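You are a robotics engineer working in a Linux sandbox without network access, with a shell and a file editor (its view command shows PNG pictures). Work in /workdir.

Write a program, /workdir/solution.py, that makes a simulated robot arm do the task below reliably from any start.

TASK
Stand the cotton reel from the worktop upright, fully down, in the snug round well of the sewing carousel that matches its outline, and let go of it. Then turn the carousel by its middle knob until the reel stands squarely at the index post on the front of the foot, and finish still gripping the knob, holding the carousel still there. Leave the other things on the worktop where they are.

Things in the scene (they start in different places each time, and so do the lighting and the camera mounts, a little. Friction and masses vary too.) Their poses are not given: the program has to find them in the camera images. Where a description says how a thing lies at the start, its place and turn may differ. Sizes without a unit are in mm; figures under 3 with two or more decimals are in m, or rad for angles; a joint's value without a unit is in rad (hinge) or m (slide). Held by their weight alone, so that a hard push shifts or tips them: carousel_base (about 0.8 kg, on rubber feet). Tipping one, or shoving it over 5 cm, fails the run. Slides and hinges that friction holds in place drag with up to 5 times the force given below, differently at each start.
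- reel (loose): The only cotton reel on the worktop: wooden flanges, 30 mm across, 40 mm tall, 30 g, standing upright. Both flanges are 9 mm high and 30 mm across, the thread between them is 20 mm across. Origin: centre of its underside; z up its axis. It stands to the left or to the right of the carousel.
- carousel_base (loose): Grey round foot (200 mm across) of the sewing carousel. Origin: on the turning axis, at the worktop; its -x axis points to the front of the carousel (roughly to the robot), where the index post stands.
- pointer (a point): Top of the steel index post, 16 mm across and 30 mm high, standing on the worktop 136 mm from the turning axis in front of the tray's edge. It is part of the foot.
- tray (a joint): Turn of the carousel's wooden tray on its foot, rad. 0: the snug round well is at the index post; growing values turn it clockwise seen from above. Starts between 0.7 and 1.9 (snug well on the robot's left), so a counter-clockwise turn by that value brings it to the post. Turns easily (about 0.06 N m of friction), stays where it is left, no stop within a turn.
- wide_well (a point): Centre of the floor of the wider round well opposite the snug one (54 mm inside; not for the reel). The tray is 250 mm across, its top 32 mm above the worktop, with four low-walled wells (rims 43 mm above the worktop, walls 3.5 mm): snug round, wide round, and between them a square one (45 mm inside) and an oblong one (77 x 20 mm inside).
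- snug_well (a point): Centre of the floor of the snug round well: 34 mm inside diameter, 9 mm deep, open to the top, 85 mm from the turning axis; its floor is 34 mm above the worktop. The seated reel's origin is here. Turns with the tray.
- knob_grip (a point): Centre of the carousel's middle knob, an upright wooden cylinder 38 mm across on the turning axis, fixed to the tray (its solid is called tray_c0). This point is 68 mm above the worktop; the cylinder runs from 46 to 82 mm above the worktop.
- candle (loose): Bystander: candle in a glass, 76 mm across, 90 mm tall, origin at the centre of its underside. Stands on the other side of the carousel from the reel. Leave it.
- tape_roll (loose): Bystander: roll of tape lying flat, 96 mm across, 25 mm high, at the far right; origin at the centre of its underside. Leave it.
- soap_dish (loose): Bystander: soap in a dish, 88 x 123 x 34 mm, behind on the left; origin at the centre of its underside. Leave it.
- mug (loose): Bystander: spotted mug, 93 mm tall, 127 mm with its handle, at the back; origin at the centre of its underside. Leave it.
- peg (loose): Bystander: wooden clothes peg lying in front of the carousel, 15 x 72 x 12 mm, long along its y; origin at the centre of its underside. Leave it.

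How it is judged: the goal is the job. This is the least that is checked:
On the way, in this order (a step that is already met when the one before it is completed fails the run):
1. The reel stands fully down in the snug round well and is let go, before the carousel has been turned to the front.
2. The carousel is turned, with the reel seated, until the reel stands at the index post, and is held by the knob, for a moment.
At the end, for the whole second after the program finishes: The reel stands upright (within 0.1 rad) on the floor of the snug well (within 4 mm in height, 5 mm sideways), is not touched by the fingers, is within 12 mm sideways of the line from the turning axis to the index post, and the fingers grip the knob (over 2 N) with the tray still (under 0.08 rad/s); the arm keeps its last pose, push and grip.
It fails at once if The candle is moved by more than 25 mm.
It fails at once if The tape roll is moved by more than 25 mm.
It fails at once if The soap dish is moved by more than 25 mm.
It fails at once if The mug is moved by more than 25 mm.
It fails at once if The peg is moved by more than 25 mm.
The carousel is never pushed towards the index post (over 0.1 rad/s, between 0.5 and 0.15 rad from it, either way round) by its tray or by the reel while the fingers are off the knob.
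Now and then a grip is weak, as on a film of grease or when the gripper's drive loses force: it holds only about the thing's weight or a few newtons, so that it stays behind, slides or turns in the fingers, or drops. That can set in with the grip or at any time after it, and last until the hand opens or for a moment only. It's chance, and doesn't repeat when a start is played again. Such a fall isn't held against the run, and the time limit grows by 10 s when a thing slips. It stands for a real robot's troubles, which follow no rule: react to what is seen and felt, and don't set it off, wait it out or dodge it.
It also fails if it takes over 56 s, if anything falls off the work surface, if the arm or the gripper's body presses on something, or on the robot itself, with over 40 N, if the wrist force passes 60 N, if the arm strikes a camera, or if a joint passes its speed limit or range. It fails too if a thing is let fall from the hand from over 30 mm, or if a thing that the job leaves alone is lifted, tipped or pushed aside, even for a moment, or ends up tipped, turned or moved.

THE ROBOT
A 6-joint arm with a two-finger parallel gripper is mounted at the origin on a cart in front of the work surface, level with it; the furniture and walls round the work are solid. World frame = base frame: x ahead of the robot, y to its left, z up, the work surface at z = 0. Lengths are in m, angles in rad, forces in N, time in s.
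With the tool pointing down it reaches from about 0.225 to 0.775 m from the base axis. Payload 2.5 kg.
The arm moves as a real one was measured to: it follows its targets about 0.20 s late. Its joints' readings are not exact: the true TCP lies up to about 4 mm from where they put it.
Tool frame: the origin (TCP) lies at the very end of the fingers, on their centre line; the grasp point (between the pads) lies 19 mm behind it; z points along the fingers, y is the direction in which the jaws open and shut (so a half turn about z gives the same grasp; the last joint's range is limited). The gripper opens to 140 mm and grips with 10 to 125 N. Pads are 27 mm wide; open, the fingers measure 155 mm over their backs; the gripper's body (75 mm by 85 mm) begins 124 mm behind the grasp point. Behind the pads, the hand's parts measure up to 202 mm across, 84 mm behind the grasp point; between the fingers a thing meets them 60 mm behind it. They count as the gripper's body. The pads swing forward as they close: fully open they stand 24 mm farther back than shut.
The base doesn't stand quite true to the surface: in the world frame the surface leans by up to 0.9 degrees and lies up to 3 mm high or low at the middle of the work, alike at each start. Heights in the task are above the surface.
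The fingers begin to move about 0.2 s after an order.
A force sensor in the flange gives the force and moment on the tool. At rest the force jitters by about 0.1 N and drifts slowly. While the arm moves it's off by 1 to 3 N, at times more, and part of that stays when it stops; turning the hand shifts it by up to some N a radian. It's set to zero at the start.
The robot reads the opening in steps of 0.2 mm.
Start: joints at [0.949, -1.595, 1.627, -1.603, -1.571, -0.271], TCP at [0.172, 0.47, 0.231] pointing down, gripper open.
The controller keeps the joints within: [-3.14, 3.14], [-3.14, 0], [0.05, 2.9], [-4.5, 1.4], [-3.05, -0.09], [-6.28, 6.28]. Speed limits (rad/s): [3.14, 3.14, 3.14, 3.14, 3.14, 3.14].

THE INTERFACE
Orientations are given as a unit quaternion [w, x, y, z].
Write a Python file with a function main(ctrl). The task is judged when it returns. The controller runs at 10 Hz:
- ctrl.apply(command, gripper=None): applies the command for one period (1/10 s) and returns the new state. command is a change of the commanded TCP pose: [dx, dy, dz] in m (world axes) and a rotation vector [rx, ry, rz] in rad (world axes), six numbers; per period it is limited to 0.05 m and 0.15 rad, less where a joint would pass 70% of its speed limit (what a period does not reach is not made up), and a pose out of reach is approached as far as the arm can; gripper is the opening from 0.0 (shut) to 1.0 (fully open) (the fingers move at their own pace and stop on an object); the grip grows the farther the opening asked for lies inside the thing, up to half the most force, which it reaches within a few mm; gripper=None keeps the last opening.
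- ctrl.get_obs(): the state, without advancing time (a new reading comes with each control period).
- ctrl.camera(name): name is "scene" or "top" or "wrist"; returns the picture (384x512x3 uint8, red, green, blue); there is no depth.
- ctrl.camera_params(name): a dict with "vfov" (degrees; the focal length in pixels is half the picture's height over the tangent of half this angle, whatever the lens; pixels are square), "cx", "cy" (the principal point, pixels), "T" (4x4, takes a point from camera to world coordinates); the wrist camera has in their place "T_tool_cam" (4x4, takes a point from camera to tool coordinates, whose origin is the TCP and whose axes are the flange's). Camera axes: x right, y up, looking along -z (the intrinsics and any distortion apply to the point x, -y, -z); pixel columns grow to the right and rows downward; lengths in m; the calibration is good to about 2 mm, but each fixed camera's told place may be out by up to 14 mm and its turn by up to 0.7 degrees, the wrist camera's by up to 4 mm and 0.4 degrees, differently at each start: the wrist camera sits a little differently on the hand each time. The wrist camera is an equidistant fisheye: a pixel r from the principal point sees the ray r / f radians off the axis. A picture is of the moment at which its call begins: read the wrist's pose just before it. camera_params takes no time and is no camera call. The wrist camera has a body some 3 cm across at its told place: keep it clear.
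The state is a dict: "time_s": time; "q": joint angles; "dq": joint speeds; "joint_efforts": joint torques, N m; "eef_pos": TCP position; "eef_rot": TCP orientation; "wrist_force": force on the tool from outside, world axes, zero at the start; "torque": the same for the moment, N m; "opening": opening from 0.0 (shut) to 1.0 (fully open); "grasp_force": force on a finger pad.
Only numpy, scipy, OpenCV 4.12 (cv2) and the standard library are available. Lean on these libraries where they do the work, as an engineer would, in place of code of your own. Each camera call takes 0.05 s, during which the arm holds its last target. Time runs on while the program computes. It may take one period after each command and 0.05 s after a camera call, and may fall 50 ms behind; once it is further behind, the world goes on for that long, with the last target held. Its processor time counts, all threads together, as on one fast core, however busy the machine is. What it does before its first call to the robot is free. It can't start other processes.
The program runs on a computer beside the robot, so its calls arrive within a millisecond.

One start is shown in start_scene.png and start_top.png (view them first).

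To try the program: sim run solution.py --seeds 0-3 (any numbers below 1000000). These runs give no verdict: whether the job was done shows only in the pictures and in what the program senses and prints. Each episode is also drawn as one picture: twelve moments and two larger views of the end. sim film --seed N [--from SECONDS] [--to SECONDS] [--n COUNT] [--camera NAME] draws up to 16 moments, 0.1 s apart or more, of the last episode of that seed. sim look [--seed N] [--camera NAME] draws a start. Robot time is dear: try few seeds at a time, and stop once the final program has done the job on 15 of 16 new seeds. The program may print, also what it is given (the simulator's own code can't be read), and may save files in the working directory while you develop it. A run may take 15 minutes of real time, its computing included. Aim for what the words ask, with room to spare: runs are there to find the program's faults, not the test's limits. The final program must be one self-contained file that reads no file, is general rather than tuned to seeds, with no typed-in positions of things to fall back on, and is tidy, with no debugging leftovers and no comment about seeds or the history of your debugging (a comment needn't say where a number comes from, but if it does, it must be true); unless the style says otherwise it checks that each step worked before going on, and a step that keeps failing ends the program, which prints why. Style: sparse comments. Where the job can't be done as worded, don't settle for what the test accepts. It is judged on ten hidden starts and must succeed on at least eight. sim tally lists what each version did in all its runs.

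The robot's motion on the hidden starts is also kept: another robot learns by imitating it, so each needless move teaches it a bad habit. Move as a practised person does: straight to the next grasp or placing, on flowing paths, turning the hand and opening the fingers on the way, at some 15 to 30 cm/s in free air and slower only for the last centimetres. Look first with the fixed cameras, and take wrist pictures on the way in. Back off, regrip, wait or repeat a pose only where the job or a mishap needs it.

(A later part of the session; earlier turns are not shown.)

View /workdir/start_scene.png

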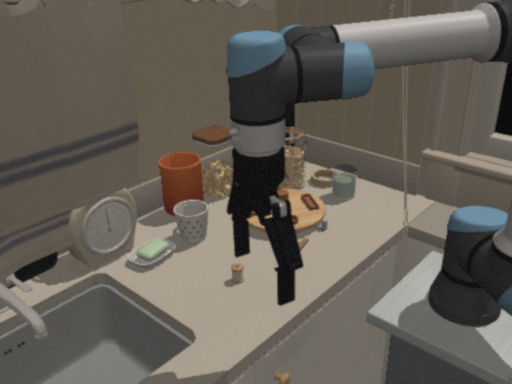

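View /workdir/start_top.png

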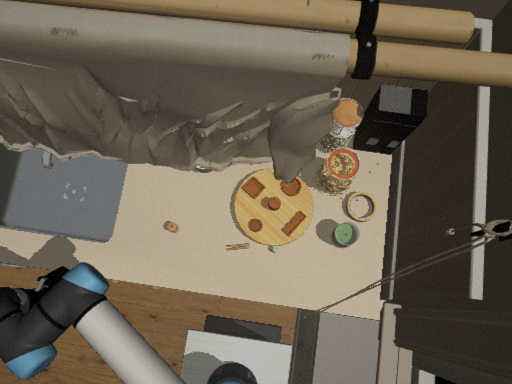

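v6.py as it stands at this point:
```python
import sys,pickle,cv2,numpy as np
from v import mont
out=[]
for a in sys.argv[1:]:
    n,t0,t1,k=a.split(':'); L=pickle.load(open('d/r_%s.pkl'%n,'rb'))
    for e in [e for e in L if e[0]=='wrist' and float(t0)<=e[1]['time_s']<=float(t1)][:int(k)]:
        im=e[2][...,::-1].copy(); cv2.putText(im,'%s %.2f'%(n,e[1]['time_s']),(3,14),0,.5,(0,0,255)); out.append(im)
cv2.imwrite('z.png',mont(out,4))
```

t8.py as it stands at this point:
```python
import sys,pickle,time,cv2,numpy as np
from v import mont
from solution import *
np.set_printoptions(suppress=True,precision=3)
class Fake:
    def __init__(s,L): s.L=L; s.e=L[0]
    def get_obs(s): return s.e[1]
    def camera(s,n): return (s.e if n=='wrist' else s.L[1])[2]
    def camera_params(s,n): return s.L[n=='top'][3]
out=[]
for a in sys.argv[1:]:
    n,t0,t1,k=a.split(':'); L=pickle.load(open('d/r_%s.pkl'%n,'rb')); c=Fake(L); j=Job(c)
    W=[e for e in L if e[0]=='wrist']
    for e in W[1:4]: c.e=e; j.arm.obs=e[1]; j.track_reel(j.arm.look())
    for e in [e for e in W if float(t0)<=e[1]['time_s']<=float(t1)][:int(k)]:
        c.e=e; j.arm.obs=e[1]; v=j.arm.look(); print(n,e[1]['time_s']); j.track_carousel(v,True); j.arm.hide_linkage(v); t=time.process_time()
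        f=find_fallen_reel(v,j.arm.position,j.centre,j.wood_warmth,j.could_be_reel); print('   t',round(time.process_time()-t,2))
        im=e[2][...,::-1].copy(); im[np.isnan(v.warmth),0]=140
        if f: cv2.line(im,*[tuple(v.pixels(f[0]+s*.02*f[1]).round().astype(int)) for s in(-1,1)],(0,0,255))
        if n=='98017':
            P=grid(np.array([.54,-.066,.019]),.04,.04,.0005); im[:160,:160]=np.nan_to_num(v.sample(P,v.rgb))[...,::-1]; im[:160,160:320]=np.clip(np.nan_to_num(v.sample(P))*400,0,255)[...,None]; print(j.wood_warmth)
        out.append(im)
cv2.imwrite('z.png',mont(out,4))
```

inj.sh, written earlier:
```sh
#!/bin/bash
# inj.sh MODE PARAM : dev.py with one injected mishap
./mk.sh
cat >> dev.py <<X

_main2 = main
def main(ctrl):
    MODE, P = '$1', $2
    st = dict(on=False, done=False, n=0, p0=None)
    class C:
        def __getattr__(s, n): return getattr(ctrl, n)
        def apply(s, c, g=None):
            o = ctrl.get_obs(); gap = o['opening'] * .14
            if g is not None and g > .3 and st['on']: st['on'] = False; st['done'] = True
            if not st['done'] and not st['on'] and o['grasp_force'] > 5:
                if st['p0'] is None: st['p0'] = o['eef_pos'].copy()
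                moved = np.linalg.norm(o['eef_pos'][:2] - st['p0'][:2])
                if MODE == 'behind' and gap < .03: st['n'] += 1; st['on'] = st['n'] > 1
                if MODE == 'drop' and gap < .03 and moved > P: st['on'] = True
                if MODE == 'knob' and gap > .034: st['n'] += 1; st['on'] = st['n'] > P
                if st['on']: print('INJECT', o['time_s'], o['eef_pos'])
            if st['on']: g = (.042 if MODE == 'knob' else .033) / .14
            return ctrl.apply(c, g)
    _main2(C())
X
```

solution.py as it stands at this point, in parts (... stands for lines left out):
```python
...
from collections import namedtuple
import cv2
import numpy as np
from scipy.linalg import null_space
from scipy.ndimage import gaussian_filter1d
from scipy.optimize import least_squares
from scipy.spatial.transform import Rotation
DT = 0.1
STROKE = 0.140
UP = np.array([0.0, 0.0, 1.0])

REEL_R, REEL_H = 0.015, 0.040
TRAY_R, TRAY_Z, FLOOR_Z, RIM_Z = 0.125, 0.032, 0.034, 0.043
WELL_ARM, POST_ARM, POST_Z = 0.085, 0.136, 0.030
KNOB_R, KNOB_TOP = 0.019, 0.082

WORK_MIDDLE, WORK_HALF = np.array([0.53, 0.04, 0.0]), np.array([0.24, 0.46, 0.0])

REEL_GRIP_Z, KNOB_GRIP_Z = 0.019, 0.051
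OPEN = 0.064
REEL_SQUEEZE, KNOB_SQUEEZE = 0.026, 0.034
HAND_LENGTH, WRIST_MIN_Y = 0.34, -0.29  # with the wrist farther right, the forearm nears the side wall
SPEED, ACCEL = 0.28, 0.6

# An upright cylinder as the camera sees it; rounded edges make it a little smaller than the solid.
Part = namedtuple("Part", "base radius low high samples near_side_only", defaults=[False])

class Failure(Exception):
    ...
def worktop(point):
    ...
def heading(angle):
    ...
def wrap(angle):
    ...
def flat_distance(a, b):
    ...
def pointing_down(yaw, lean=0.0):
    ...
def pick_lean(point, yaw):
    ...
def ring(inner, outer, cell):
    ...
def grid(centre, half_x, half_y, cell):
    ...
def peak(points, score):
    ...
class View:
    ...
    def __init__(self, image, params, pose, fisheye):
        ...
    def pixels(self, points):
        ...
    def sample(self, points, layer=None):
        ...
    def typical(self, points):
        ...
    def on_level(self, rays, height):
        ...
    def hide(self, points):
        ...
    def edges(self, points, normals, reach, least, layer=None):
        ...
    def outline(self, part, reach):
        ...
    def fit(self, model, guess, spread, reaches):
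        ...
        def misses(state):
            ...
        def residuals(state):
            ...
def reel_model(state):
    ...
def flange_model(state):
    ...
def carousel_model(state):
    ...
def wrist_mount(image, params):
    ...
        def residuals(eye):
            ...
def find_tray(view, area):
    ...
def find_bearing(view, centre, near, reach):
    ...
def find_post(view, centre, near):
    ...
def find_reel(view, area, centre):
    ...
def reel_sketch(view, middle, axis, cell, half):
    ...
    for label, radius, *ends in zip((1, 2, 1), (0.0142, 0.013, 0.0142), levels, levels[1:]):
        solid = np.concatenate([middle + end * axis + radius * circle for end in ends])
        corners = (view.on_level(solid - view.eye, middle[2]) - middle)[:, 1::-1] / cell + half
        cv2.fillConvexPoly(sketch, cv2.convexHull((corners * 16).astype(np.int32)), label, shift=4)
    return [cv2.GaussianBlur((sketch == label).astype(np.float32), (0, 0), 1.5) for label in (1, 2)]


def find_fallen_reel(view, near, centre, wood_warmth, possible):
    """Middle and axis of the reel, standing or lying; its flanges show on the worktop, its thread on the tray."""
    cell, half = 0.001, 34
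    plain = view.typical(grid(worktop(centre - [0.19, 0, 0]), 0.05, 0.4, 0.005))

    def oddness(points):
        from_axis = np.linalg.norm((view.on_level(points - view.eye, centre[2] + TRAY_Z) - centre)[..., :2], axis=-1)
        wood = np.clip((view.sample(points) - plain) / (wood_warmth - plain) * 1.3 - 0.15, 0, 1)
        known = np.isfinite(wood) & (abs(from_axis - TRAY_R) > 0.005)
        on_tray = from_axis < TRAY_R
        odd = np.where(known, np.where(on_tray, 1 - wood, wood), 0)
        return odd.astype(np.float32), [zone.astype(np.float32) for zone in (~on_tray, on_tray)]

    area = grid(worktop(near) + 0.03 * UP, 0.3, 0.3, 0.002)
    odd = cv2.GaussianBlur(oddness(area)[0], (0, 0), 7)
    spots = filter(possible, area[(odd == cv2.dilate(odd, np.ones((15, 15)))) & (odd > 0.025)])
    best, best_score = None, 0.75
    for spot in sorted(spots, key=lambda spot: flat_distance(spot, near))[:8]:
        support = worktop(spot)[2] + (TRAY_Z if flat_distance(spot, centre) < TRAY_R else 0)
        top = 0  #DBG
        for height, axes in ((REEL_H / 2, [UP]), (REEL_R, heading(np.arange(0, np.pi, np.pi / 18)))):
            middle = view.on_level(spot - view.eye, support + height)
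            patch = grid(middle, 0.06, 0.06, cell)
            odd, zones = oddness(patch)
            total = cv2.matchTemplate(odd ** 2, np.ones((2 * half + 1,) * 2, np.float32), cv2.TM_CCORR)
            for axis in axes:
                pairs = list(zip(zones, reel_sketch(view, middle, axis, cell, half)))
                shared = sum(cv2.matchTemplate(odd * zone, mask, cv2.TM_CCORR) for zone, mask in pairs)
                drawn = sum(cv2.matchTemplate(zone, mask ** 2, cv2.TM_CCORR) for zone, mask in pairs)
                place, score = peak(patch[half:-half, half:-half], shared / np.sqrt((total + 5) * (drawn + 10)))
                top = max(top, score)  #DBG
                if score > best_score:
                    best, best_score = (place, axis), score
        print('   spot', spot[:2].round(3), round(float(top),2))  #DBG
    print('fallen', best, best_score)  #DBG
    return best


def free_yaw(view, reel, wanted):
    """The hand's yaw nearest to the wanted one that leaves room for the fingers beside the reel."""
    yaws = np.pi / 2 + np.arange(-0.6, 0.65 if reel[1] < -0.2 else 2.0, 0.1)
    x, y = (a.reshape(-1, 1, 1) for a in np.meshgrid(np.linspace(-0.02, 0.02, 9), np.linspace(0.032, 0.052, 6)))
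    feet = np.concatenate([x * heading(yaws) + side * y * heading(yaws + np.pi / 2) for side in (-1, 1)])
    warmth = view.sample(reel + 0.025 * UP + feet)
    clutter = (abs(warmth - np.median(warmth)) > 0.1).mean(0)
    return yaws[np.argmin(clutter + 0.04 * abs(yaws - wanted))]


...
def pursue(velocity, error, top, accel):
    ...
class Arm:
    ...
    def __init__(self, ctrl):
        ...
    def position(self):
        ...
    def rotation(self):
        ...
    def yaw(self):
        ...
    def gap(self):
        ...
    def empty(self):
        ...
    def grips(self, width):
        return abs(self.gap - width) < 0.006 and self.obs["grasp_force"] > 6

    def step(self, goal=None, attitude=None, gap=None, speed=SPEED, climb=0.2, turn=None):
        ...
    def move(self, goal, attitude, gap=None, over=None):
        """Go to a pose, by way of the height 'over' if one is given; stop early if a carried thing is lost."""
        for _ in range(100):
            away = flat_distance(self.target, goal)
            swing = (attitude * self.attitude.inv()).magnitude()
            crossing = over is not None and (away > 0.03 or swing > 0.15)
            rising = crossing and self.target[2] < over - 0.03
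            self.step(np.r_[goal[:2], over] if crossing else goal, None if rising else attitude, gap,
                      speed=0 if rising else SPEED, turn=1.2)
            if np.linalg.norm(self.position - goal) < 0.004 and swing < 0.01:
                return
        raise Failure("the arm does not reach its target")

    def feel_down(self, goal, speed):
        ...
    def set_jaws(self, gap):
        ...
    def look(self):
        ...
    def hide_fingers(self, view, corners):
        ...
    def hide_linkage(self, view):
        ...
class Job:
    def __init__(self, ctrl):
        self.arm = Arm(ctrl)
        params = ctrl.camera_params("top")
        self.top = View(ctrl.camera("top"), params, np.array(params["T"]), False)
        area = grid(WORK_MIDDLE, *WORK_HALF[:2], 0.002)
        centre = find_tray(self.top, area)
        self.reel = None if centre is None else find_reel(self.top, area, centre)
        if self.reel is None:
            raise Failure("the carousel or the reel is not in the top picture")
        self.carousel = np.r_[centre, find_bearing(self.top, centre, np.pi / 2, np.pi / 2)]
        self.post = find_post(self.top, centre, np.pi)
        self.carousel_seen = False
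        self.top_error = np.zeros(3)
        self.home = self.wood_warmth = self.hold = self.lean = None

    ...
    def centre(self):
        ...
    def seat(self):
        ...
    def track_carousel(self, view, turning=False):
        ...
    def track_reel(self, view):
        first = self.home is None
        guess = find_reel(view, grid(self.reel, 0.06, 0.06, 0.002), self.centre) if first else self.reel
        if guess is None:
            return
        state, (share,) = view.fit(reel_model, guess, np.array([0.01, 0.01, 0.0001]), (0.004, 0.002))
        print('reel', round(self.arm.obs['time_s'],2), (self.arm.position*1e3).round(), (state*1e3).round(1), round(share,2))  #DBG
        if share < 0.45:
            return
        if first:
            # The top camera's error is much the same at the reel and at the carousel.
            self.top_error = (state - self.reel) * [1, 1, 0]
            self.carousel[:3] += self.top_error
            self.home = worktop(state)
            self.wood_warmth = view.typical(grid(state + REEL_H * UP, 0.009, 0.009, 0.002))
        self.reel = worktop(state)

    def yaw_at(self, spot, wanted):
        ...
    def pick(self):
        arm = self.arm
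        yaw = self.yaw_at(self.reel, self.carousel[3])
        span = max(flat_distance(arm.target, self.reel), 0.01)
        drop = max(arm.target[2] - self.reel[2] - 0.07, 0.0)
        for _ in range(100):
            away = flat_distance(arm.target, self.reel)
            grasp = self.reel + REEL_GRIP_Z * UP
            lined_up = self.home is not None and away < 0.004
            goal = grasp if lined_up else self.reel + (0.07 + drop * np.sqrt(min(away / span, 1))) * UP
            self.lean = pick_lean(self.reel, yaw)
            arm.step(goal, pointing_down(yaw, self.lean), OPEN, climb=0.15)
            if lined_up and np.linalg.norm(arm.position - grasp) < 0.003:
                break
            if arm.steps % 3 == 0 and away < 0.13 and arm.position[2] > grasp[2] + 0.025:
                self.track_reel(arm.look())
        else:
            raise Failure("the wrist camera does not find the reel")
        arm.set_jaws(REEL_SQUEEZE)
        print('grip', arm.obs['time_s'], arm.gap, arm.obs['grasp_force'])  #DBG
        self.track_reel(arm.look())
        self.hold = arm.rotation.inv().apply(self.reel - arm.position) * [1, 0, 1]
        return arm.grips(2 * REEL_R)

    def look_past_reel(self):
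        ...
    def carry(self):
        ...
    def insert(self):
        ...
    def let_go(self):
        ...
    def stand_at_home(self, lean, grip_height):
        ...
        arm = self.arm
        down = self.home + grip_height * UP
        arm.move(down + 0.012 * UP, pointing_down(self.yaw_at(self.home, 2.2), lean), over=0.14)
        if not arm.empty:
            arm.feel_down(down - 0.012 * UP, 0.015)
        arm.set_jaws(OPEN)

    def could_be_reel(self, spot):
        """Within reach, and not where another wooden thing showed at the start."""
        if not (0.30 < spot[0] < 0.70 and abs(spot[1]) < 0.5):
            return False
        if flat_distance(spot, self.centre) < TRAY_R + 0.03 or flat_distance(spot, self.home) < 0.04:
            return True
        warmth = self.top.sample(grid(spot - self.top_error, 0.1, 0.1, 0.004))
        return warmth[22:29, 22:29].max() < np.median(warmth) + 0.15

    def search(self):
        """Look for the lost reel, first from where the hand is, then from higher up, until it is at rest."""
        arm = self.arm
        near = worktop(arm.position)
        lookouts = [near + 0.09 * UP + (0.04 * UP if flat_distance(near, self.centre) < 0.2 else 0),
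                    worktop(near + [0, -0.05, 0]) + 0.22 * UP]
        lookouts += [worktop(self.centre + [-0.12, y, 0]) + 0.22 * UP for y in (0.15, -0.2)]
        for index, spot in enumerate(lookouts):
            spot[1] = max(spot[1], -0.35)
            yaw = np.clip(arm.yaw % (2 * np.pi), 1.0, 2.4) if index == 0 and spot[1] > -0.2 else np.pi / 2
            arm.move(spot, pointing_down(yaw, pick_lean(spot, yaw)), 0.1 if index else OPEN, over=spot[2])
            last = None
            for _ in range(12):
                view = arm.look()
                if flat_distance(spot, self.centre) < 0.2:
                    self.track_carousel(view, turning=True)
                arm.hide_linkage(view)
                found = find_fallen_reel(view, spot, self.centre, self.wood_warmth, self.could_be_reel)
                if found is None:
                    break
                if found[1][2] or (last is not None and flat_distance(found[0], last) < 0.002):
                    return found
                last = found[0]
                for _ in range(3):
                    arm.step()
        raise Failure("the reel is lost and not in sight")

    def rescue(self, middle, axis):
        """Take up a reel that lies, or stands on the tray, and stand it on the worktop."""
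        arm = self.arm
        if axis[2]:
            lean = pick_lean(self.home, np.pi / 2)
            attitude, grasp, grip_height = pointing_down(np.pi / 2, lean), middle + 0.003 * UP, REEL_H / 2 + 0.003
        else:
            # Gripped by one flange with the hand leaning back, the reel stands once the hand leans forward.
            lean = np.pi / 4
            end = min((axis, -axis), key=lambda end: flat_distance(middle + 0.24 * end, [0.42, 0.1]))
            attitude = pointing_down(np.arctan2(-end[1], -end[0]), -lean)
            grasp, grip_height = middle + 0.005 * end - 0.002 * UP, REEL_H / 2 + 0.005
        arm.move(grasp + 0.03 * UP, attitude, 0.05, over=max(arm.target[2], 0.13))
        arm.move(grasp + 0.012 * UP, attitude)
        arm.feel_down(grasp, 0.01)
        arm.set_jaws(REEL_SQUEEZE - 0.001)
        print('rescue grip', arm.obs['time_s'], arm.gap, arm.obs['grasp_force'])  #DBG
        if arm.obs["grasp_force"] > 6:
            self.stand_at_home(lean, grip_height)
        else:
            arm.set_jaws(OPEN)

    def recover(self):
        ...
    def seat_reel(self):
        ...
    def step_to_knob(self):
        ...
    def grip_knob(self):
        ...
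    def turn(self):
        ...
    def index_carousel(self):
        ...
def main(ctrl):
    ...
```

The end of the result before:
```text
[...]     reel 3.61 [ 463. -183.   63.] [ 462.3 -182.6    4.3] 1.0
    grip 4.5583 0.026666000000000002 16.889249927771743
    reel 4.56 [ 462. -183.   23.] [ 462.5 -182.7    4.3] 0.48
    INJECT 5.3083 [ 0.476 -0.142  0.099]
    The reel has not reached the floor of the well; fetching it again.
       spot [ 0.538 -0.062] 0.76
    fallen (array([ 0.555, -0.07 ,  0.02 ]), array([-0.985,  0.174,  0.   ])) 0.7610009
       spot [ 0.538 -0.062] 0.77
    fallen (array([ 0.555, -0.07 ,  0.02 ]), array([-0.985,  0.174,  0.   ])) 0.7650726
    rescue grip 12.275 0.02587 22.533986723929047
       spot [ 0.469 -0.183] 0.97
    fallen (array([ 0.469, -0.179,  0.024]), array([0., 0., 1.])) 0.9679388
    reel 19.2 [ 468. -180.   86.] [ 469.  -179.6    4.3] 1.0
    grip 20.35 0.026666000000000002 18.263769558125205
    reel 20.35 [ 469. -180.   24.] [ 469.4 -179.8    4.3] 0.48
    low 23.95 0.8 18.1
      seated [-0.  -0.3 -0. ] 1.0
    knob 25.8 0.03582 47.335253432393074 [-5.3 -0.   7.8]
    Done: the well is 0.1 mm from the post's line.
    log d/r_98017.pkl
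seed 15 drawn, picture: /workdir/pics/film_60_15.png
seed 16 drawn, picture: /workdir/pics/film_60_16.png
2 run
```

```bash
cd /workdir; sim film --seed 16 --from 8 --to 20 --n 12; ls -t pics | head -1; cp pics/$(ls -t pics | head -1) f.png
```

View /workdir/f.png

```text
picture: /workdir/pics/part_0_16.png
part_0_16.png
```

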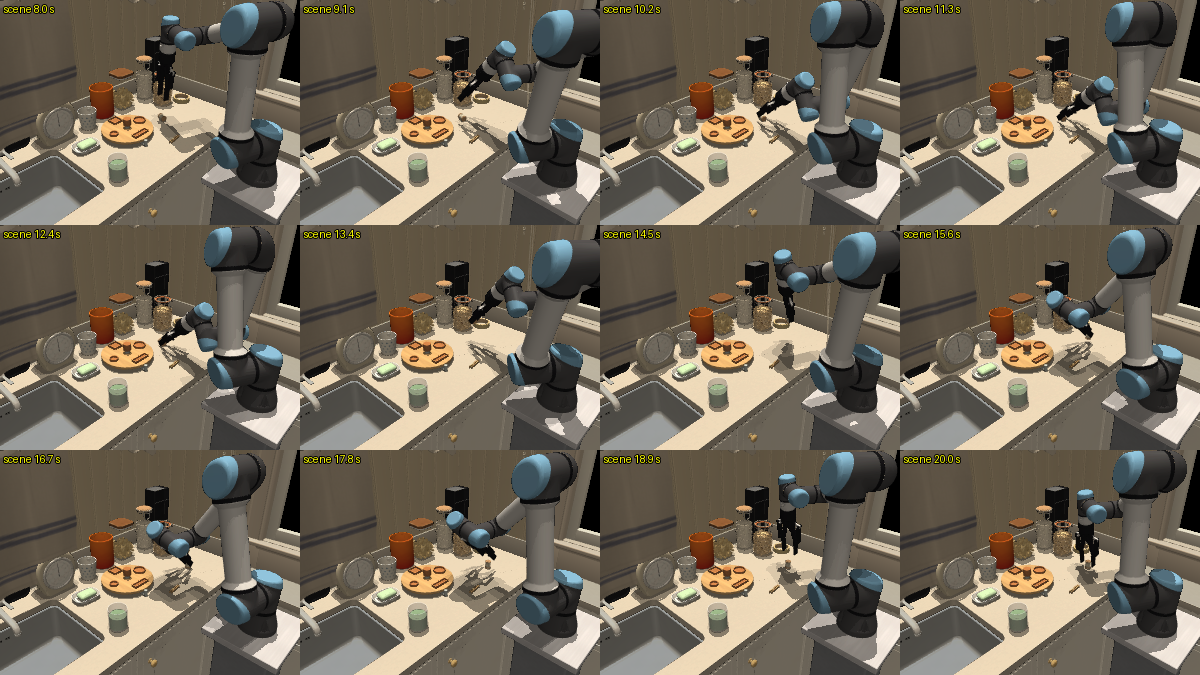

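```bash
cd /workdir; sed -i 's/best_score = None, 0.75/best_score = None, 0.65/; s/if share < 0.45:/if share < 0.4:/' solution.py
F='^ *(car|slide|post|reel)'; ./inj.sh drop 0.2; sim run dev.py --seeds 17-20 | grep -vE "$F|WEAK"
```

```text
seed 17: ran (13.82 s, 0.07 s of it while the program computed)
  peaks (forces smoothed over 0.04 s; joint_speed as a share of its limit): {'wrist_N': 2.36, 'joint_speed': 0.31}
  printed:
    grip 4.925 0.026666000000000002 16.720031846480197
    INJECT 6.275 [ 0.489 -0.123  0.123]
    The reel has not reached the floor of the well; fetching it again.
    fallen None 0.65
    fallen None 0.65
    fallen None 0.65
    fallen None 0.65
    Stopped: the reel is lost and not in sight
    log d/r_61935.pkl
seed 18: ran (35.15 s, 0.8 s of it while the program computed)
  peaks (forces smoothed over 0.04 s; joint_speed as a share of its limit): {'wrist_N': 18.38, 'joint_speed': 0.56}
  printed:
    grip 4.6167 0.026666000000000002 16.367025191138964
    INJECT 5.9667 [ 0.486 -0.049  0.124]
    The reel has not reached the floor of the well; fetching it again.
       spot [0.555 0.06 ] 0.49
       spot [0.491 0.092] 0.54
       spot [0.639 0.096] 0.42
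       spot [0.409 0.048] 0.71
    fallen (array([0.383, 0.039, 0.018]), array([0.985, 0.174, 0.   ])) 0.712607
       spot [0.555 0.058] 0.47
       spot [0.487 0.09 ] 0.6
    fallen None 0.65
       spot [0.565 0.028] 0.47
       spot [ 0.583 -0.058] 0.87
    fallen (array([ 0.59 , -0.078,  0.02 ]), array([-0.342,  0.94 ,  0.   ])) 0.8667792
       spot [0.559 0.024] 0.52
       spot [ 0.583 -0.058] 0.86
    fallen (array([ 0.59 , -0.078,  0.02 ]), array([-0.342,  0.94 ,  0.   ])) 0.8644765
    rescue grip 16.525 0.02587 21.896855786908418
       spot [ 0.396 -0.235] 0.96
    fallen (array([ 0.396, -0.232,  0.024]), array([0., 0., 1.])) 0.96282065
    grip 24.85 0.026666000000000002 16.841066018678248
    low 28.55 0.8 16.8
      seated [-0.2 -0.1 -0. ] 1.0
    knob 30.55 0.03582 47.21215266734362 [-6.4  2.   8.6]
    Done: the well is 0.4 mm from the post's line.
    log d/r_83478.pkl
seed 19: ran (30.42 s, 0.33 s of it while the program computed)
  peaks (forces smoothed over 0.04 s; joint_speed as a share of its limit): {'wrist_N': 11.11, 'joint_speed': 0.58}
  printed:
    grip 4.875 0.026865 21.799194705672562
    INJECT 6.325 [ 0.549 -0.024  0.124]
    The reel has not reached the floor of the well; fetching it again.
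       spot [0.558 0.004] 0.96
    fallen (array([0.554, 0.02 , 0.052]), array([-0.342,  0.94 ,  0.   ])) 0.95804274
       spot [0.558 0.004] 0.96
    fallen (array([0.554, 0.02 , 0.052]), array([-0.342,  0.94 ,  0.   ])) 0.9597318
    rescue grip 13.65 0.025671000000000006 16.3859128812323
       spot [ 0.524 -0.244] 0.97
    fallen (array([ 0.524, -0.241,  0.025]), array([0., 0., 1.])) 0.9687547
    grip 21.625 0.026268000000000003 9.017856946629763
    low 24.875 0.7 9.0
      seated [-0.1 -0.  -0. ] 0.96
    knob 26.875 0.03582 47.26095959544182 [-5.7 -0.   6.4]
    Done: the well is 0.0 mm from the post's line.
    log d/r_90508.pkl
seed 20: ran (17.43 s, 0.23 s of it while the program computed)
  peaks (forces smoothed over 0.04 s; joint_speed as a share of its limit): {'wrist_N': 12.21, 'joint_speed': 0.27}
  printed:
    grip 4.6333 0.026666000000000002 18.71723645104794
    INJECT 6.1333 [0.534 0.033 0.123]
    The reel has not reached the floor of the well; fetching it again.
       spot [0.569 0.01 ] 0.37
       spot [0.495 0.17 ] 0.97
    fallen (array([0.496, 0.17 , 0.024]), array([0., 0., 1.])) 0.9696352
    grip 9.5833 0.026865 22.028098597365897
    low 11.9333 0.5 21.9
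      seated [0.2 0.  0. ] 1.0
    knob 13.7833 0.03582 47.27798089385033 [-10.   -2.4   7.2]
    Done: the well is 0.8 mm from the post's line.
    log d/r_97713.pkl
seed 17 drawn, picture: /workdir/pics/film_64_17.png
seed 18 drawn, picture: /workdir/pics/film_64_18.png
seed 19 drawn, picture: /workdir/pics/film_64_19.png
seed 20 drawn, picture: /workdir/pics/film_64_20.png
4 run
```

```bash
cd /workdir; python3 v6.py 61935:6.7:20:4 83478:6.5:12:4
```

View /workdir/z.png

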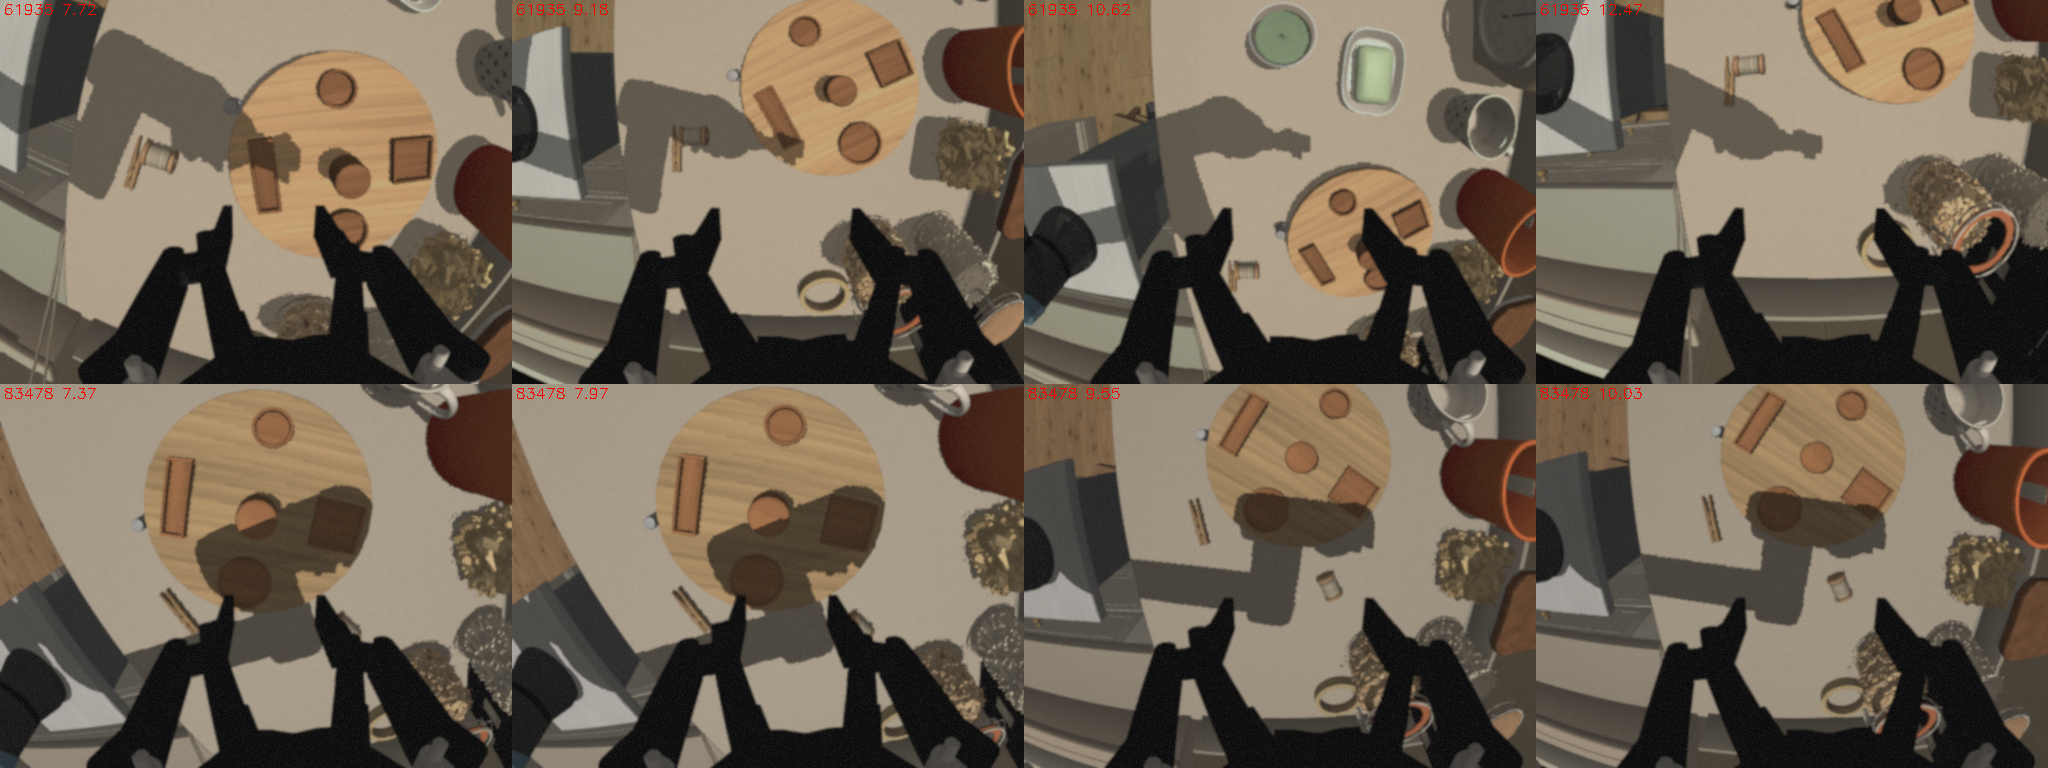

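```bash
cd /workdir; python3 - <<'E'
s=open('solution.py').read()
def rep(a,b):
    global s
    assert s.count(a)==1,(a,s.count(a)); s=s.replace(a,b)
a=s.index("    def could_be_reel"); b=s.index("    def search")
s=s[:a]+'''    def was_clear(self, points):
        """Which points are within reach and showed no wooden bystander at the start."""
        bystander = self.top.sample(points - self.top_error, self.bystanders) > 0.5
        return ~bystander & (points[..., 0] > 0.29) & (points[..., 0] < 0.71) & (abs(points[..., 1]) < 0.5)

'''+s[b:]
rep("self.could_be_reel","self.was_clear")
rep("wood_warmth, possible)","wood_warmth, was_clear)")
rep("spots = filter(possible, area[(odd == cv2.dilate(odd, np.ones((15, 15)))) & (odd > 0.025)])","spots = area[(odd == cv2.dilate(odd, np.ones((15, 15)))) & (odd > 0.025)]")
rep('''        known = np.isfinite(wood) & (abs(from_axis - TRAY_R) > 0.005)
''','''        known = np.isfinite(wood) & (abs(from_axis - TRAY_R) > 0.005) & was_clear(points)
''')
rep('''[zone.astype(np.float32) for zone in (~on_tray, on_tray)]''','''[np.float32(zone * np.where(known, 1, 0.5)) for zone in (~on_tray, on_tray)]''')
rep('''def free_yaw''','''def wooden_bystanders(view, centre, reel):
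    """A mask, in the view's pixels, of everything wooden but the tray and the reel."""
    wood = (view.warmth > view.typical(grid(reel, 0.1, 0.1, 0.004)) + 0.15).astype(np.uint8)
    circle = heading(np.linspace(0, 2 * np.pi, 32))
    for disc in (centre + TRAY_Z * UP + (TRAY_R + 0.01) * circle, reel + REEL_H / 2 * UP + 0.03 * circle):
        cv2.fillConvexPoly(wood, view.pixels(disc).round().astype(np.int32), 0)
    return cv2.dilate(wood, np.ones((5, 5))).astype(np.float32)


def free_yaw''')
rep('''        self.carousel_seen = False
''','''        self.bystanders = wooden_bystanders(self.top, centre, self.reel)
        self.carousel_seen = False
''')
rep("0.026, 0.034","0.0255, 0.034"); rep("REEL_SQUEEZE - 0.001","REEL_SQUEEZE")
rep('''        return abs(self.gap - width) < 0.006 and self.obs["grasp_force"] > 6''','''        return abs(self.gap - width) < 0.007 and self.obs["grasp_force"] > 6''')
rep('''        if arm.obs["grasp_force"] > 6:''','''        if arm.grips(2 * REEL_R):''')
rep('''; stop early if a carried thing is lost.''','.')
rep("WORK_MIDDLE, WORK_HALF = np.array([0.53, 0.04, 0.0]), np.array([0.24, 0.46, 0.0])\n\n","")
rep("grid(WORK_MIDDLE, *WORK_HALF[:2], 0.002)","grid(np.array([0.53, 0.04, 0.0]), 0.24, 0.46, 0.002)  # the part of the worktop within reach")
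open('solution.py','w').write(s)
s=open('t8.py').read().replace("could_be_reel","was_clear")
open('t8.py','w').write(s)
E
python3 t8.py 61935:6.7:20:4 83478:6.5:12:4 98017:6:7.5:1 90508:7:9:1 77969:4.2:7:1 2>&1 | grep -vE '^(reel|car|   t)'; grep -v '#DBG' solution.py | sed -n '/^# -* motion/,$p'
```

```text
61935 7.725
   spot [ 0.411 -0.028] 0.81
fallen (array([ 0.393, -0.036,  0.019]), array([1., 0., 0.])) 0.81269276
61935 9.175
   spot [ 0.414 -0.031] 0.81
fallen (array([ 0.395, -0.036,  0.019]), array([1., 0., 0.])) 0.80924135
61935 10.625
fallen None 0.65
61935 12.475
   spot [ 0.414 -0.038] 0.82
fallen (array([ 0.394, -0.037,  0.019]), array([1., 0., 0.])) 0.8195436
83478 7.3667
   spot [0.554 0.06 ] 0.49
   spot [0.492 0.092] 0.53
   spot [0.638 0.096] 0.42
   spot [0.41 0.05] 0.45
   spot [0.292 0.196] 0.0
   spot [0.292 0.252] 0.0
   spot [0.292 0.294] 0.0
   spot [0.292 0.352] 0.0
fallen None 0.65
83478 7.975
   spot [0.555 0.058] 0.47
   spot [0.487 0.09 ] 0.6
   spot [0.411 0.048] 0.45
   spot [0.291 0.194] 0.0
   spot [0.291 0.3  ] 0.0
   spot [0.291 0.35 ] 0.0
fallen None 0.65
83478 9.55
   spot [0.565 0.028] 0.47
   spot [ 0.583 -0.058] 0.87
   spot [0.411 0.028] 0.37
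fallen (array([ 0.591, -0.077,  0.02 ]), array([-0.342,  0.94 ,  0.   ])) 0.8669511
83478 10.0333
   spot [0.559 0.024] 0.52
   spot [ 0.583 -0.058] 0.86
   spot [0.411 0.028] 0.37
fallen (array([ 0.59 , -0.078,  0.02 ]), array([-0.342,  0.94 ,  0.   ])) 0.86471933
98017 6.7083
   spot [ 0.539 -0.062] 0.78
fallen (array([ 0.555, -0.073,  0.02 ]), array([-0.94 ,  0.342,  0.   ])) 0.7847973
0.4399759
90508 7.375
   spot [0.558 0.004] 0.96
   spot [0.37 0.13] 0.54
fallen (array([0.554, 0.019, 0.052]), array([-0.342,  0.94 ,  0.   ])) 0.9580811
77969 4.6
   spot [0.568 0.362] 0.97
   spot [0.398 0.076] 0.35
fallen (array([0.567, 0.365, 0.024]), array([0., 0., 1.])) 0.96810114
# ---------------------------------------------------------------- motion

def pursue(velocity, error, top, accel):
    """Next velocity on the way to a stop at the end of the error, within speed and acceleration limits."""
    distance = np.linalg.norm(error)
    speed = min(top, np.sqrt(2 * accel * distance + (accel * DT / 2) ** 2) - accel * DT / 2, distance / DT)
    change = error * speed / (distance + 1e-12) - velocity
    allowed = accel * DT * (2 if change @ velocity < 0 else 1)
    return velocity + change * min(1, allowed / (np.linalg.norm(change) + 1e-12))


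class Arm:
    """Keeps the commanded pose and steers it smoothly to targets that may change at every step."""

    def __init__(self, ctrl):
        self.ctrl = ctrl
        self.obs = ctrl.get_obs()
        self.target, self.attitude = self.position, self.rotation
        self.velocity, self.spin = np.zeros(3), np.zeros(3)
        self.steps = self.slack_steps = 0
        self.lens = ctrl.camera_params("wrist")
        self.mount = wrist_mount(ctrl.camera("wrist"), self.lens)

    @property
    def position(self):
        return np.array(self.obs["eef_pos"])

    @property
    def rotation(self):
        return Rotation.from_quat(self.obs["eef_rot"], scalar_first=True)

    @property
    def yaw(self):
        jaws = self.rotation.apply([0, 1, 0])
        return np.arctan2(jaws[0], -jaws[1])

    @property
    def gap(self):
        return self.obs["opening"] * STROKE

    @property
    def empty(self):
        return self.slack_steps > 1

    def grips(self, width):
        return abs(self.gap - width) < 0.007 and self.obs["grasp_force"] > 6

    def step(self, goal=None, attitude=None, gap=None, speed=SPEED, climb=0.2, turn=None):
        error = np.zeros(3) if goal is None else goal - self.target
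        swing = np.zeros(3) if attitude is None else (attitude * self.attitude.inv()).as_rotvec()
        if turn is None:
            time_left = np.linalg.norm(error[:2]) / SPEED
            turn = np.clip(np.linalg.norm(swing) / (time_left + 0.05), 0.1, 1.2)
        self.velocity = np.r_[pursue(self.velocity[:2], error[:2], speed, ACCEL),
                              pursue(self.velocity[2:], error[2:], climb, ACCEL)]
        self.spin = pursue(self.spin, swing, turn, 2.0)
        self.target = self.target + self.velocity * DT
        self.attitude = Rotation.from_rotvec(self.spin * DT) * self.attitude
        self.obs = self.ctrl.apply(np.r_[self.velocity, self.spin] * DT, None if gap is None else gap / STROKE)
        self.steps += 1
        self.slack_steps = self.slack_steps + 1 if self.obs["grasp_force"] < 0.05 else 0

    def move(self, goal, attitude, gap=None, over=None):
        """Go to a pose, by way of the height 'over' if one is given."""
        for _ in range(100):
            away = flat_distance(self.target, goal)
            swing = (attitude * self.attitude.inv()).magnitude()
            crossing = over is not None and (away > 0.03 or swing > 0.15)
            rising = crossing and self.target[2] < over - 0.03
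            self.step(np.r_[goal[:2], over] if crossing else goal, None if rising else attitude, gap,
                      speed=0 if rising else SPEED, turn=1.2)
            if np.linalg.norm(self.position - goal) < 0.004 and swing < 0.01:
                return
        raise Failure("the arm does not reach its target")

    def feel_down(self, goal, speed):
        """Go slowly down to the goal or until something is met; gives the height that is left."""
        free = self.obs["wrist_force"][2]
        for _ in range(60):
            self.step(goal, climb=speed)
            short = self.position[2] - goal[2]
            if self.obs["wrist_force"][2] - free > 4:
                self.velocity[:] = 0
                back = self.position[2] - self.target[2]
                self.obs = self.ctrl.apply([0, 0, back, 0, 0, 0])
                self.target[2] += back
                break
            if short < 0.001:
                break
        return short

    def set_jaws(self, gap):
        """Hold the pose until the fingers have opened or have come to rest on something."""
        start = self.gap
        for waited in range(12):
            before = self.gap
            self.step(gap=gap)
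            if self.gap > start + 0.004 or (waited > 2 and abs(self.gap - before) < 0.0005):
                break

    def look(self):
        pose = np.eye(4)
        pose[:3, :3], pose[:3, 3] = self.rotation.as_matrix(), self.position
        view = View(self.ctrl.camera("wrist"), self.lens, pose @ self.mount, True)
        self.hide_fingers(view, [(0.014, self.gap / 2 + y, z) for y in (0, 0.01) for z in (-0.07, 0)])
        return view

    def hide_fingers(self, view, corners):
        for side in (-1, 1):
            solid = np.concatenate([np.multiply(corners, [x, side, 1]) for x in (-1, 1)])
            view.hide(self.position + self.rotation.apply(solid))

    def hide_linkage(self, view):
        pad = self.gap / 2
        self.hide_fingers(view, [(0.016, pad - 0.003, -0.055), (0.016, pad + 0.035, -0.06), (0.022, pad + 0.05, -0.11),
                                 (0.025, 0.008, -0.14), (0.025, 0.07, -0.15)])
        self.hide_fingers(view, [(0.04, y, z) for y in (0, 0.045) for z in (-0.14, -0.17)])


# ---------------------------------------------------------------- the job

class Job:
    def __init__(self, ctrl):
        self.arm = Arm(ctrl)
        params = ctrl.camera_params("top")
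        self.top = View(ctrl.camera("top"), params, np.array(params["T"]), False)
        area = grid(np.array([0.53, 0.04, 0.0]), 0.24, 0.46, 0.002)  # the part of the worktop within reach
        centre = find_tray(self.top, area)
        self.reel = None if centre is None else find_reel(self.top, area, centre)
        if self.reel is None:
            raise Failure("the carousel or the reel is not in the top picture")
        self.carousel = np.r_[centre, find_bearing(self.top, centre, np.pi / 2, np.pi / 2)]
        self.post = find_post(self.top, centre, np.pi)
        self.bystanders = wooden_bystanders(self.top, centre, self.reel)
        self.carousel_seen = False
        self.top_error = np.zeros(3)
        self.home = self.wood_warmth = self.hold = self.lean = None

    @property
    def centre(self):
        return worktop(self.carousel)

    @property
    def seat(self):
        return worktop(self.centre + WELL_ARM * heading(self.carousel[3])) + FLOOR_Z * UP

    def track_carousel(self, view, turning=False):
        rough = not self.carousel_seen
        guess = self.carousel.copy()
        if turning:
            guess[3] = find_bearing(view, self.centre, guess[3], 0.5)
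        spread = np.array([0.01, 0.01, 0.001, 0.1] if rough else [0.001, 0.001, 0.0005, 0.1 if turning else 0.01])
        reaches = (0.012, 0.005, 0.002) if rough else (0.005, 0.002)
        state, (rim, snug, wide) = view.fit(carousel_model, guess, spread, reaches)
        if rim < 0.3 or snug + wide < 0.2:
            return False
        self.carousel, self.carousel_seen = state, True
        return True

    def track_reel(self, view):
        first = self.home is None
        guess = find_reel(view, grid(self.reel, 0.06, 0.06, 0.002), self.centre) if first else self.reel
        if guess is None:
            return
        state, (share,) = view.fit(reel_model, guess, np.array([0.01, 0.01, 0.0001]), (0.004, 0.002))
        if share < 0.4:
            return
        if first:
            # The top camera's error is much the same at the reel and at the carousel.
            self.top_error = (state - self.reel) * [1, 1, 0]
            self.carousel[:3] += self.top_error
            self.home = worktop(state)
            self.wood_warmth = view.typical(grid(state + REEL_H * UP, 0.009, 0.009, 0.002))
        self.reel = worktop(state)

    def yaw_at(self, spot, wanted):
        """On the right the jaws stay parallel to the side wall."""
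        return free_yaw(self.top, spot - self.top_error, wanted if spot[1] > self.centre[1] else np.pi / 2)

    def pick(self):
        arm = self.arm
        yaw = self.yaw_at(self.reel, self.carousel[3])
        span = max(flat_distance(arm.target, self.reel), 0.01)
        drop = max(arm.target[2] - self.reel[2] - 0.07, 0.0)
        for _ in range(100):
            away = flat_distance(arm.target, self.reel)
            grasp = self.reel + REEL_GRIP_Z * UP
            lined_up = self.home is not None and away < 0.004
            goal = grasp if lined_up else self.reel + (0.07 + drop * np.sqrt(min(away / span, 1))) * UP
            self.lean = pick_lean(self.reel, yaw)
            arm.step(goal, pointing_down(yaw, self.lean), OPEN, climb=0.15)
            if lined_up and np.linalg.norm(arm.position - grasp) < 0.003:
                break
            if arm.steps % 3 == 0 and away < 0.13 and arm.position[2] > grasp[2] + 0.025:
                self.track_reel(arm.look())
        else:
            raise Failure("the wrist camera does not find the reel")
        arm.set_jaws(REEL_SQUEEZE)
        self.track_reel(arm.look())
        self.hold = arm.rotation.inv().apply(self.reel - arm.position) * [1, 0, 1]
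        return arm.grips(2 * REEL_R)

    def look_past_reel(self):
        """A wrist picture with the held reel blanked out; notes if the reel has slid down."""
        arm = self.arm
        view = arm.look()
        base = arm.position + arm.rotation.apply(self.hold)
        state, (share,) = view.fit(flange_model, base - 0.007 * UP, np.array([1e-5, 1e-5, 0.02]), (0.007, 0.002))
        if share > 0.6 and state[2] < base[2] - 0.003:
            base = state
            self.hold = arm.rotation.inv().apply(base - arm.position)
        circle = (REEL_R + 0.001) * heading(np.linspace(0, 2 * np.pi, 16))
        view.hide(np.r_[base + circle, base + circle + REEL_H * UP])
        return view

    def carry(self):
        """Bring the reel to just above the well's rim."""
        arm = self.arm
        start = arm.target.copy()
        past_knob = flat_distance(start, self.centre) < flat_distance(start, self.seat) + 0.02
        cruise = (KNOB_TOP + 0.018 if past_knob else RIM_Z + 0.04) - FLOOR_Z
        seen = False
        for _ in range(80):
            attitude = pointing_down(self.carousel[3], self.lean)
            seated = self.seat - attitude.apply(self.hold)
            away = flat_distance(arm.target, seated)
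            lined_up = seen and away < 0.003
            height = 0.012 if lined_up else np.interp(np.sqrt(away), [0, 0.21], [0.036, cruise])
            clear = arm.target[2] > start[2] + 0.012 or away < 0.02
            arm.step(seated + height * UP, attitude if clear else None, speed=SPEED if clear else 0,
                     climb=0.08 if lined_up else 0.2)
            if arm.empty:
                return False
            if lined_up and arm.target[2] < seated[2] + height + 0.002:
                return True
            if arm.steps % 2 == 0 and away < 0.16 and arm.position[2] > seated[2] + 0.022:
                seen |= self.track_carousel(self.look_past_reel()) and away < 0.03
        raise Failure("the wrist camera does not find the snug well")

    def insert(self):
        arm = self.arm
        short = arm.feel_down(self.seat - arm.attitude.apply(self.hold), 0.025)
        return short < 0.005 and not arm.empty

    def let_go(self):
        """Open, and see on the first part of the way to the knob that the reel stands in the well."""
        arm = self.arm
        arm.set_jaws(OPEN)
        for _ in range(3):
            for _ in range(2):
                self.step_to_knob()
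            state, (share,) = arm.look().fit(flange_model, self.seat, np.array([0.01, 0.01, 1e-5]), (0.004, 0.002))
            if share > 0.6 and flat_distance(state, self.seat) < 0.003:
                return True
        return False

    def stand_at_home(self, lean, grip_height):
        """Stand the held reel where it was found at the start."""
        arm = self.arm
        down = self.home + grip_height * UP
        arm.move(down + 0.012 * UP, pointing_down(self.yaw_at(self.home, 2.2), lean), over=0.14)
        if not arm.empty:
            arm.feel_down(down - 0.012 * UP, 0.015)
        arm.set_jaws(OPEN)

    def was_clear(self, points):
        """Which points are within reach and showed no wooden bystander at the start."""
        bystander = self.top.sample(points - self.top_error, self.bystanders) > 0.5
        return ~bystander & (points[..., 0] > 0.29) & (points[..., 0] < 0.71) & (abs(points[..., 1]) < 0.5)

    def search(self):
        """Look for the lost reel, first from where the hand is, then from higher up, until it is at rest."""
        arm = self.arm
        near = worktop(arm.position)
        lookouts = [near + 0.09 * UP + (0.04 * UP if flat_distance(near, self.centre) < 0.2 else 0),
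                    worktop(near + [0, -0.05, 0]) + 0.22 * UP]
        lookouts += [worktop(self.centre + [-0.12, y, 0]) + 0.22 * UP for y in (0.15, -0.2)]
        for index, spot in enumerate(lookouts):
            spot[1] = max(spot[1], -0.35)
            yaw = np.clip(arm.yaw % (2 * np.pi), 1.0, 2.4) if index == 0 and spot[1] > -0.2 else np.pi / 2
            arm.move(spot, pointing_down(yaw, pick_lean(spot, yaw)), 0.1 if index else OPEN, over=spot[2])
            last = None
            for _ in range(12):
                view = arm.look()
                if flat_distance(spot, self.centre) < 0.2:
                    self.track_carousel(view, turning=True)
                arm.hide_linkage(view)
                found = find_fallen_reel(view, spot, self.centre, self.wood_warmth, self.was_clear)
                if found is None:
                    break
                if found[1][2] or (last is not None and flat_distance(found[0], last) < 0.002):
                    return found
                last = found[0]
                for _ in range(3):
                    arm.step()
        raise Failure("the reel is lost and not in sight")

    def rescue(self, middle, axis):
        """Take up a reel that lies, or stands on the tray, and stand it on the worktop."""
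        arm = self.arm
        if axis[2]:
            lean = pick_lean(self.home, np.pi / 2)
            attitude, grasp, grip_height = pointing_down(np.pi / 2, lean), middle + 0.003 * UP, REEL_H / 2 + 0.003
        else:
            # Gripped by one flange with the hand leaning back, the reel stands once the hand leans forward.
            lean = np.pi / 4
            end = min((axis, -axis), key=lambda end: flat_distance(middle + 0.24 * end, [0.42, 0.1]))
            attitude = pointing_down(np.arctan2(-end[1], -end[0]), -lean)
            grasp, grip_height = middle + 0.005 * end - 0.002 * UP, REEL_H / 2 + 0.005
        arm.move(grasp + 0.03 * UP, attitude, 0.05, over=max(arm.target[2], 0.13))
        arm.move(grasp + 0.012 * UP, attitude)
        arm.feel_down(grasp, 0.01)
        arm.set_jaws(REEL_SQUEEZE)
        if arm.grips(2 * REEL_R):
            self.stand_at_home(lean, grip_height)
        else:
            arm.set_jaws(OPEN)

    def recover(self):
        """After a mishap, get the reel standing on the worktop again; True if it has landed in the well."""
        arm = self.arm
        if not arm.empty:
            self.stand_at_home(self.lean, REEL_GRIP_Z)
        for _ in range(3):
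            middle, axis = self.search()
            on_tray = flat_distance(middle, self.centre) < TRAY_R
            if axis[2] and flat_distance(middle, self.seat) < 0.0035:
                return True
            if axis[2] and not on_tray:
                self.reel = worktop(middle)
                return False
            self.rescue(middle, axis)
        raise Failure("the fallen reel cannot be stood up again")

    def seat_reel(self):
        for _ in range(4):
            if not self.pick():
                print("The grip on the reel is weak; taking it again.")
                self.arm.set_jaws(OPEN)
                continue
            if self.carry() and self.insert() and self.let_go():
                return
            print("The reel has not reached the floor of the well; fetching it again.")
            if self.recover():
                return
        raise Failure("the reel could not be seated")

    def step_to_knob(self):
        """One step towards the grip on the knob, with the camera side to the reel; True when there."""
        arm = self.arm
        grip, attitude = self.centre + KNOB_GRIP_Z * UP, pointing_down(self.carousel[3])
        from_above = arm.target[2] > self.centre[2] + KNOB_TOP and flat_distance(arm.target, grip) > 0.005
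        arm.step(grip + 0.055 * UP if from_above else grip, attitude, OPEN, speed=0.18, climb=0.12,
                 turn=1.0 if flat_distance(arm.target, grip) < 0.005 else None)
        return np.linalg.norm(arm.position - grip) < 0.002 and (attitude * arm.rotation.inv()).magnitude() < 0.03

    def grip_knob(self):
        arm = self.arm
        for _ in range(60):
            if self.step_to_knob():
                arm.set_jaws(KNOB_SQUEEZE)
                return arm.grips(2 * KNOB_R)
            if arm.steps % 3 == 0:
                self.track_carousel(arm.look())
        raise Failure("the hand does not reach the knob")

    def turn(self):
        """Turn the gripped knob until the well is at the post; False if the knob slips in the fingers."""
        arm = self.arm
        lead = wrap(arm.yaw - self.carousel[3])
        goal = (np.pi if self.post is None else self.post) + lead
        for _ in range(70):
            arm.step(attitude=pointing_down(goal), turn=0.9)
            at_rest = abs(wrap(goal - arm.yaw)) < 0.003
            if arm.steps % 3 and not at_rest:
                continue
            view = arm.look()
            self.carousel[3] += wrap(arm.yaw - lead - self.carousel[3])
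            if not self.track_carousel(view, turning=True):
                continue
            lead = wrap(arm.yaw - self.carousel[3])
            if abs(lead) > 0.25:
                return False
            if self.post is None or abs(wrap(self.post - arm.yaw)) < 0.4:
                post = find_post(view, self.centre, arm.yaw % (2 * np.pi))
                if post is not None and abs(post - np.pi) < 0.6:
                    self.post = post
            if self.post is None:
                continue
            if abs(wrap(self.post + lead - goal)) > 0.02:
                goal = self.post + lead
            elif at_rest:
                return arm.grips(2 * KNOB_R)
        raise Failure("the well and the index post are not seen to line up")

    def index_carousel(self):
        for _ in range(4):
            if self.grip_knob() and self.turn():
                return
            print("The grip on the knob is weak; taking it again.")
            self.arm.set_jaws(OPEN)
        raise Failure("the knob keeps slipping")


def main(ctrl):
    try:
        job = Job(ctrl)
        job.seat_reel()
        job.index_carousel()
        print(f"Done: the well is {1000 * WELL_ARM * abs(wrap(job.post - job.carousel[3])):.1f} mm from the post's line.")
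    except Failure as why:
        print("Stopped:", why)
```

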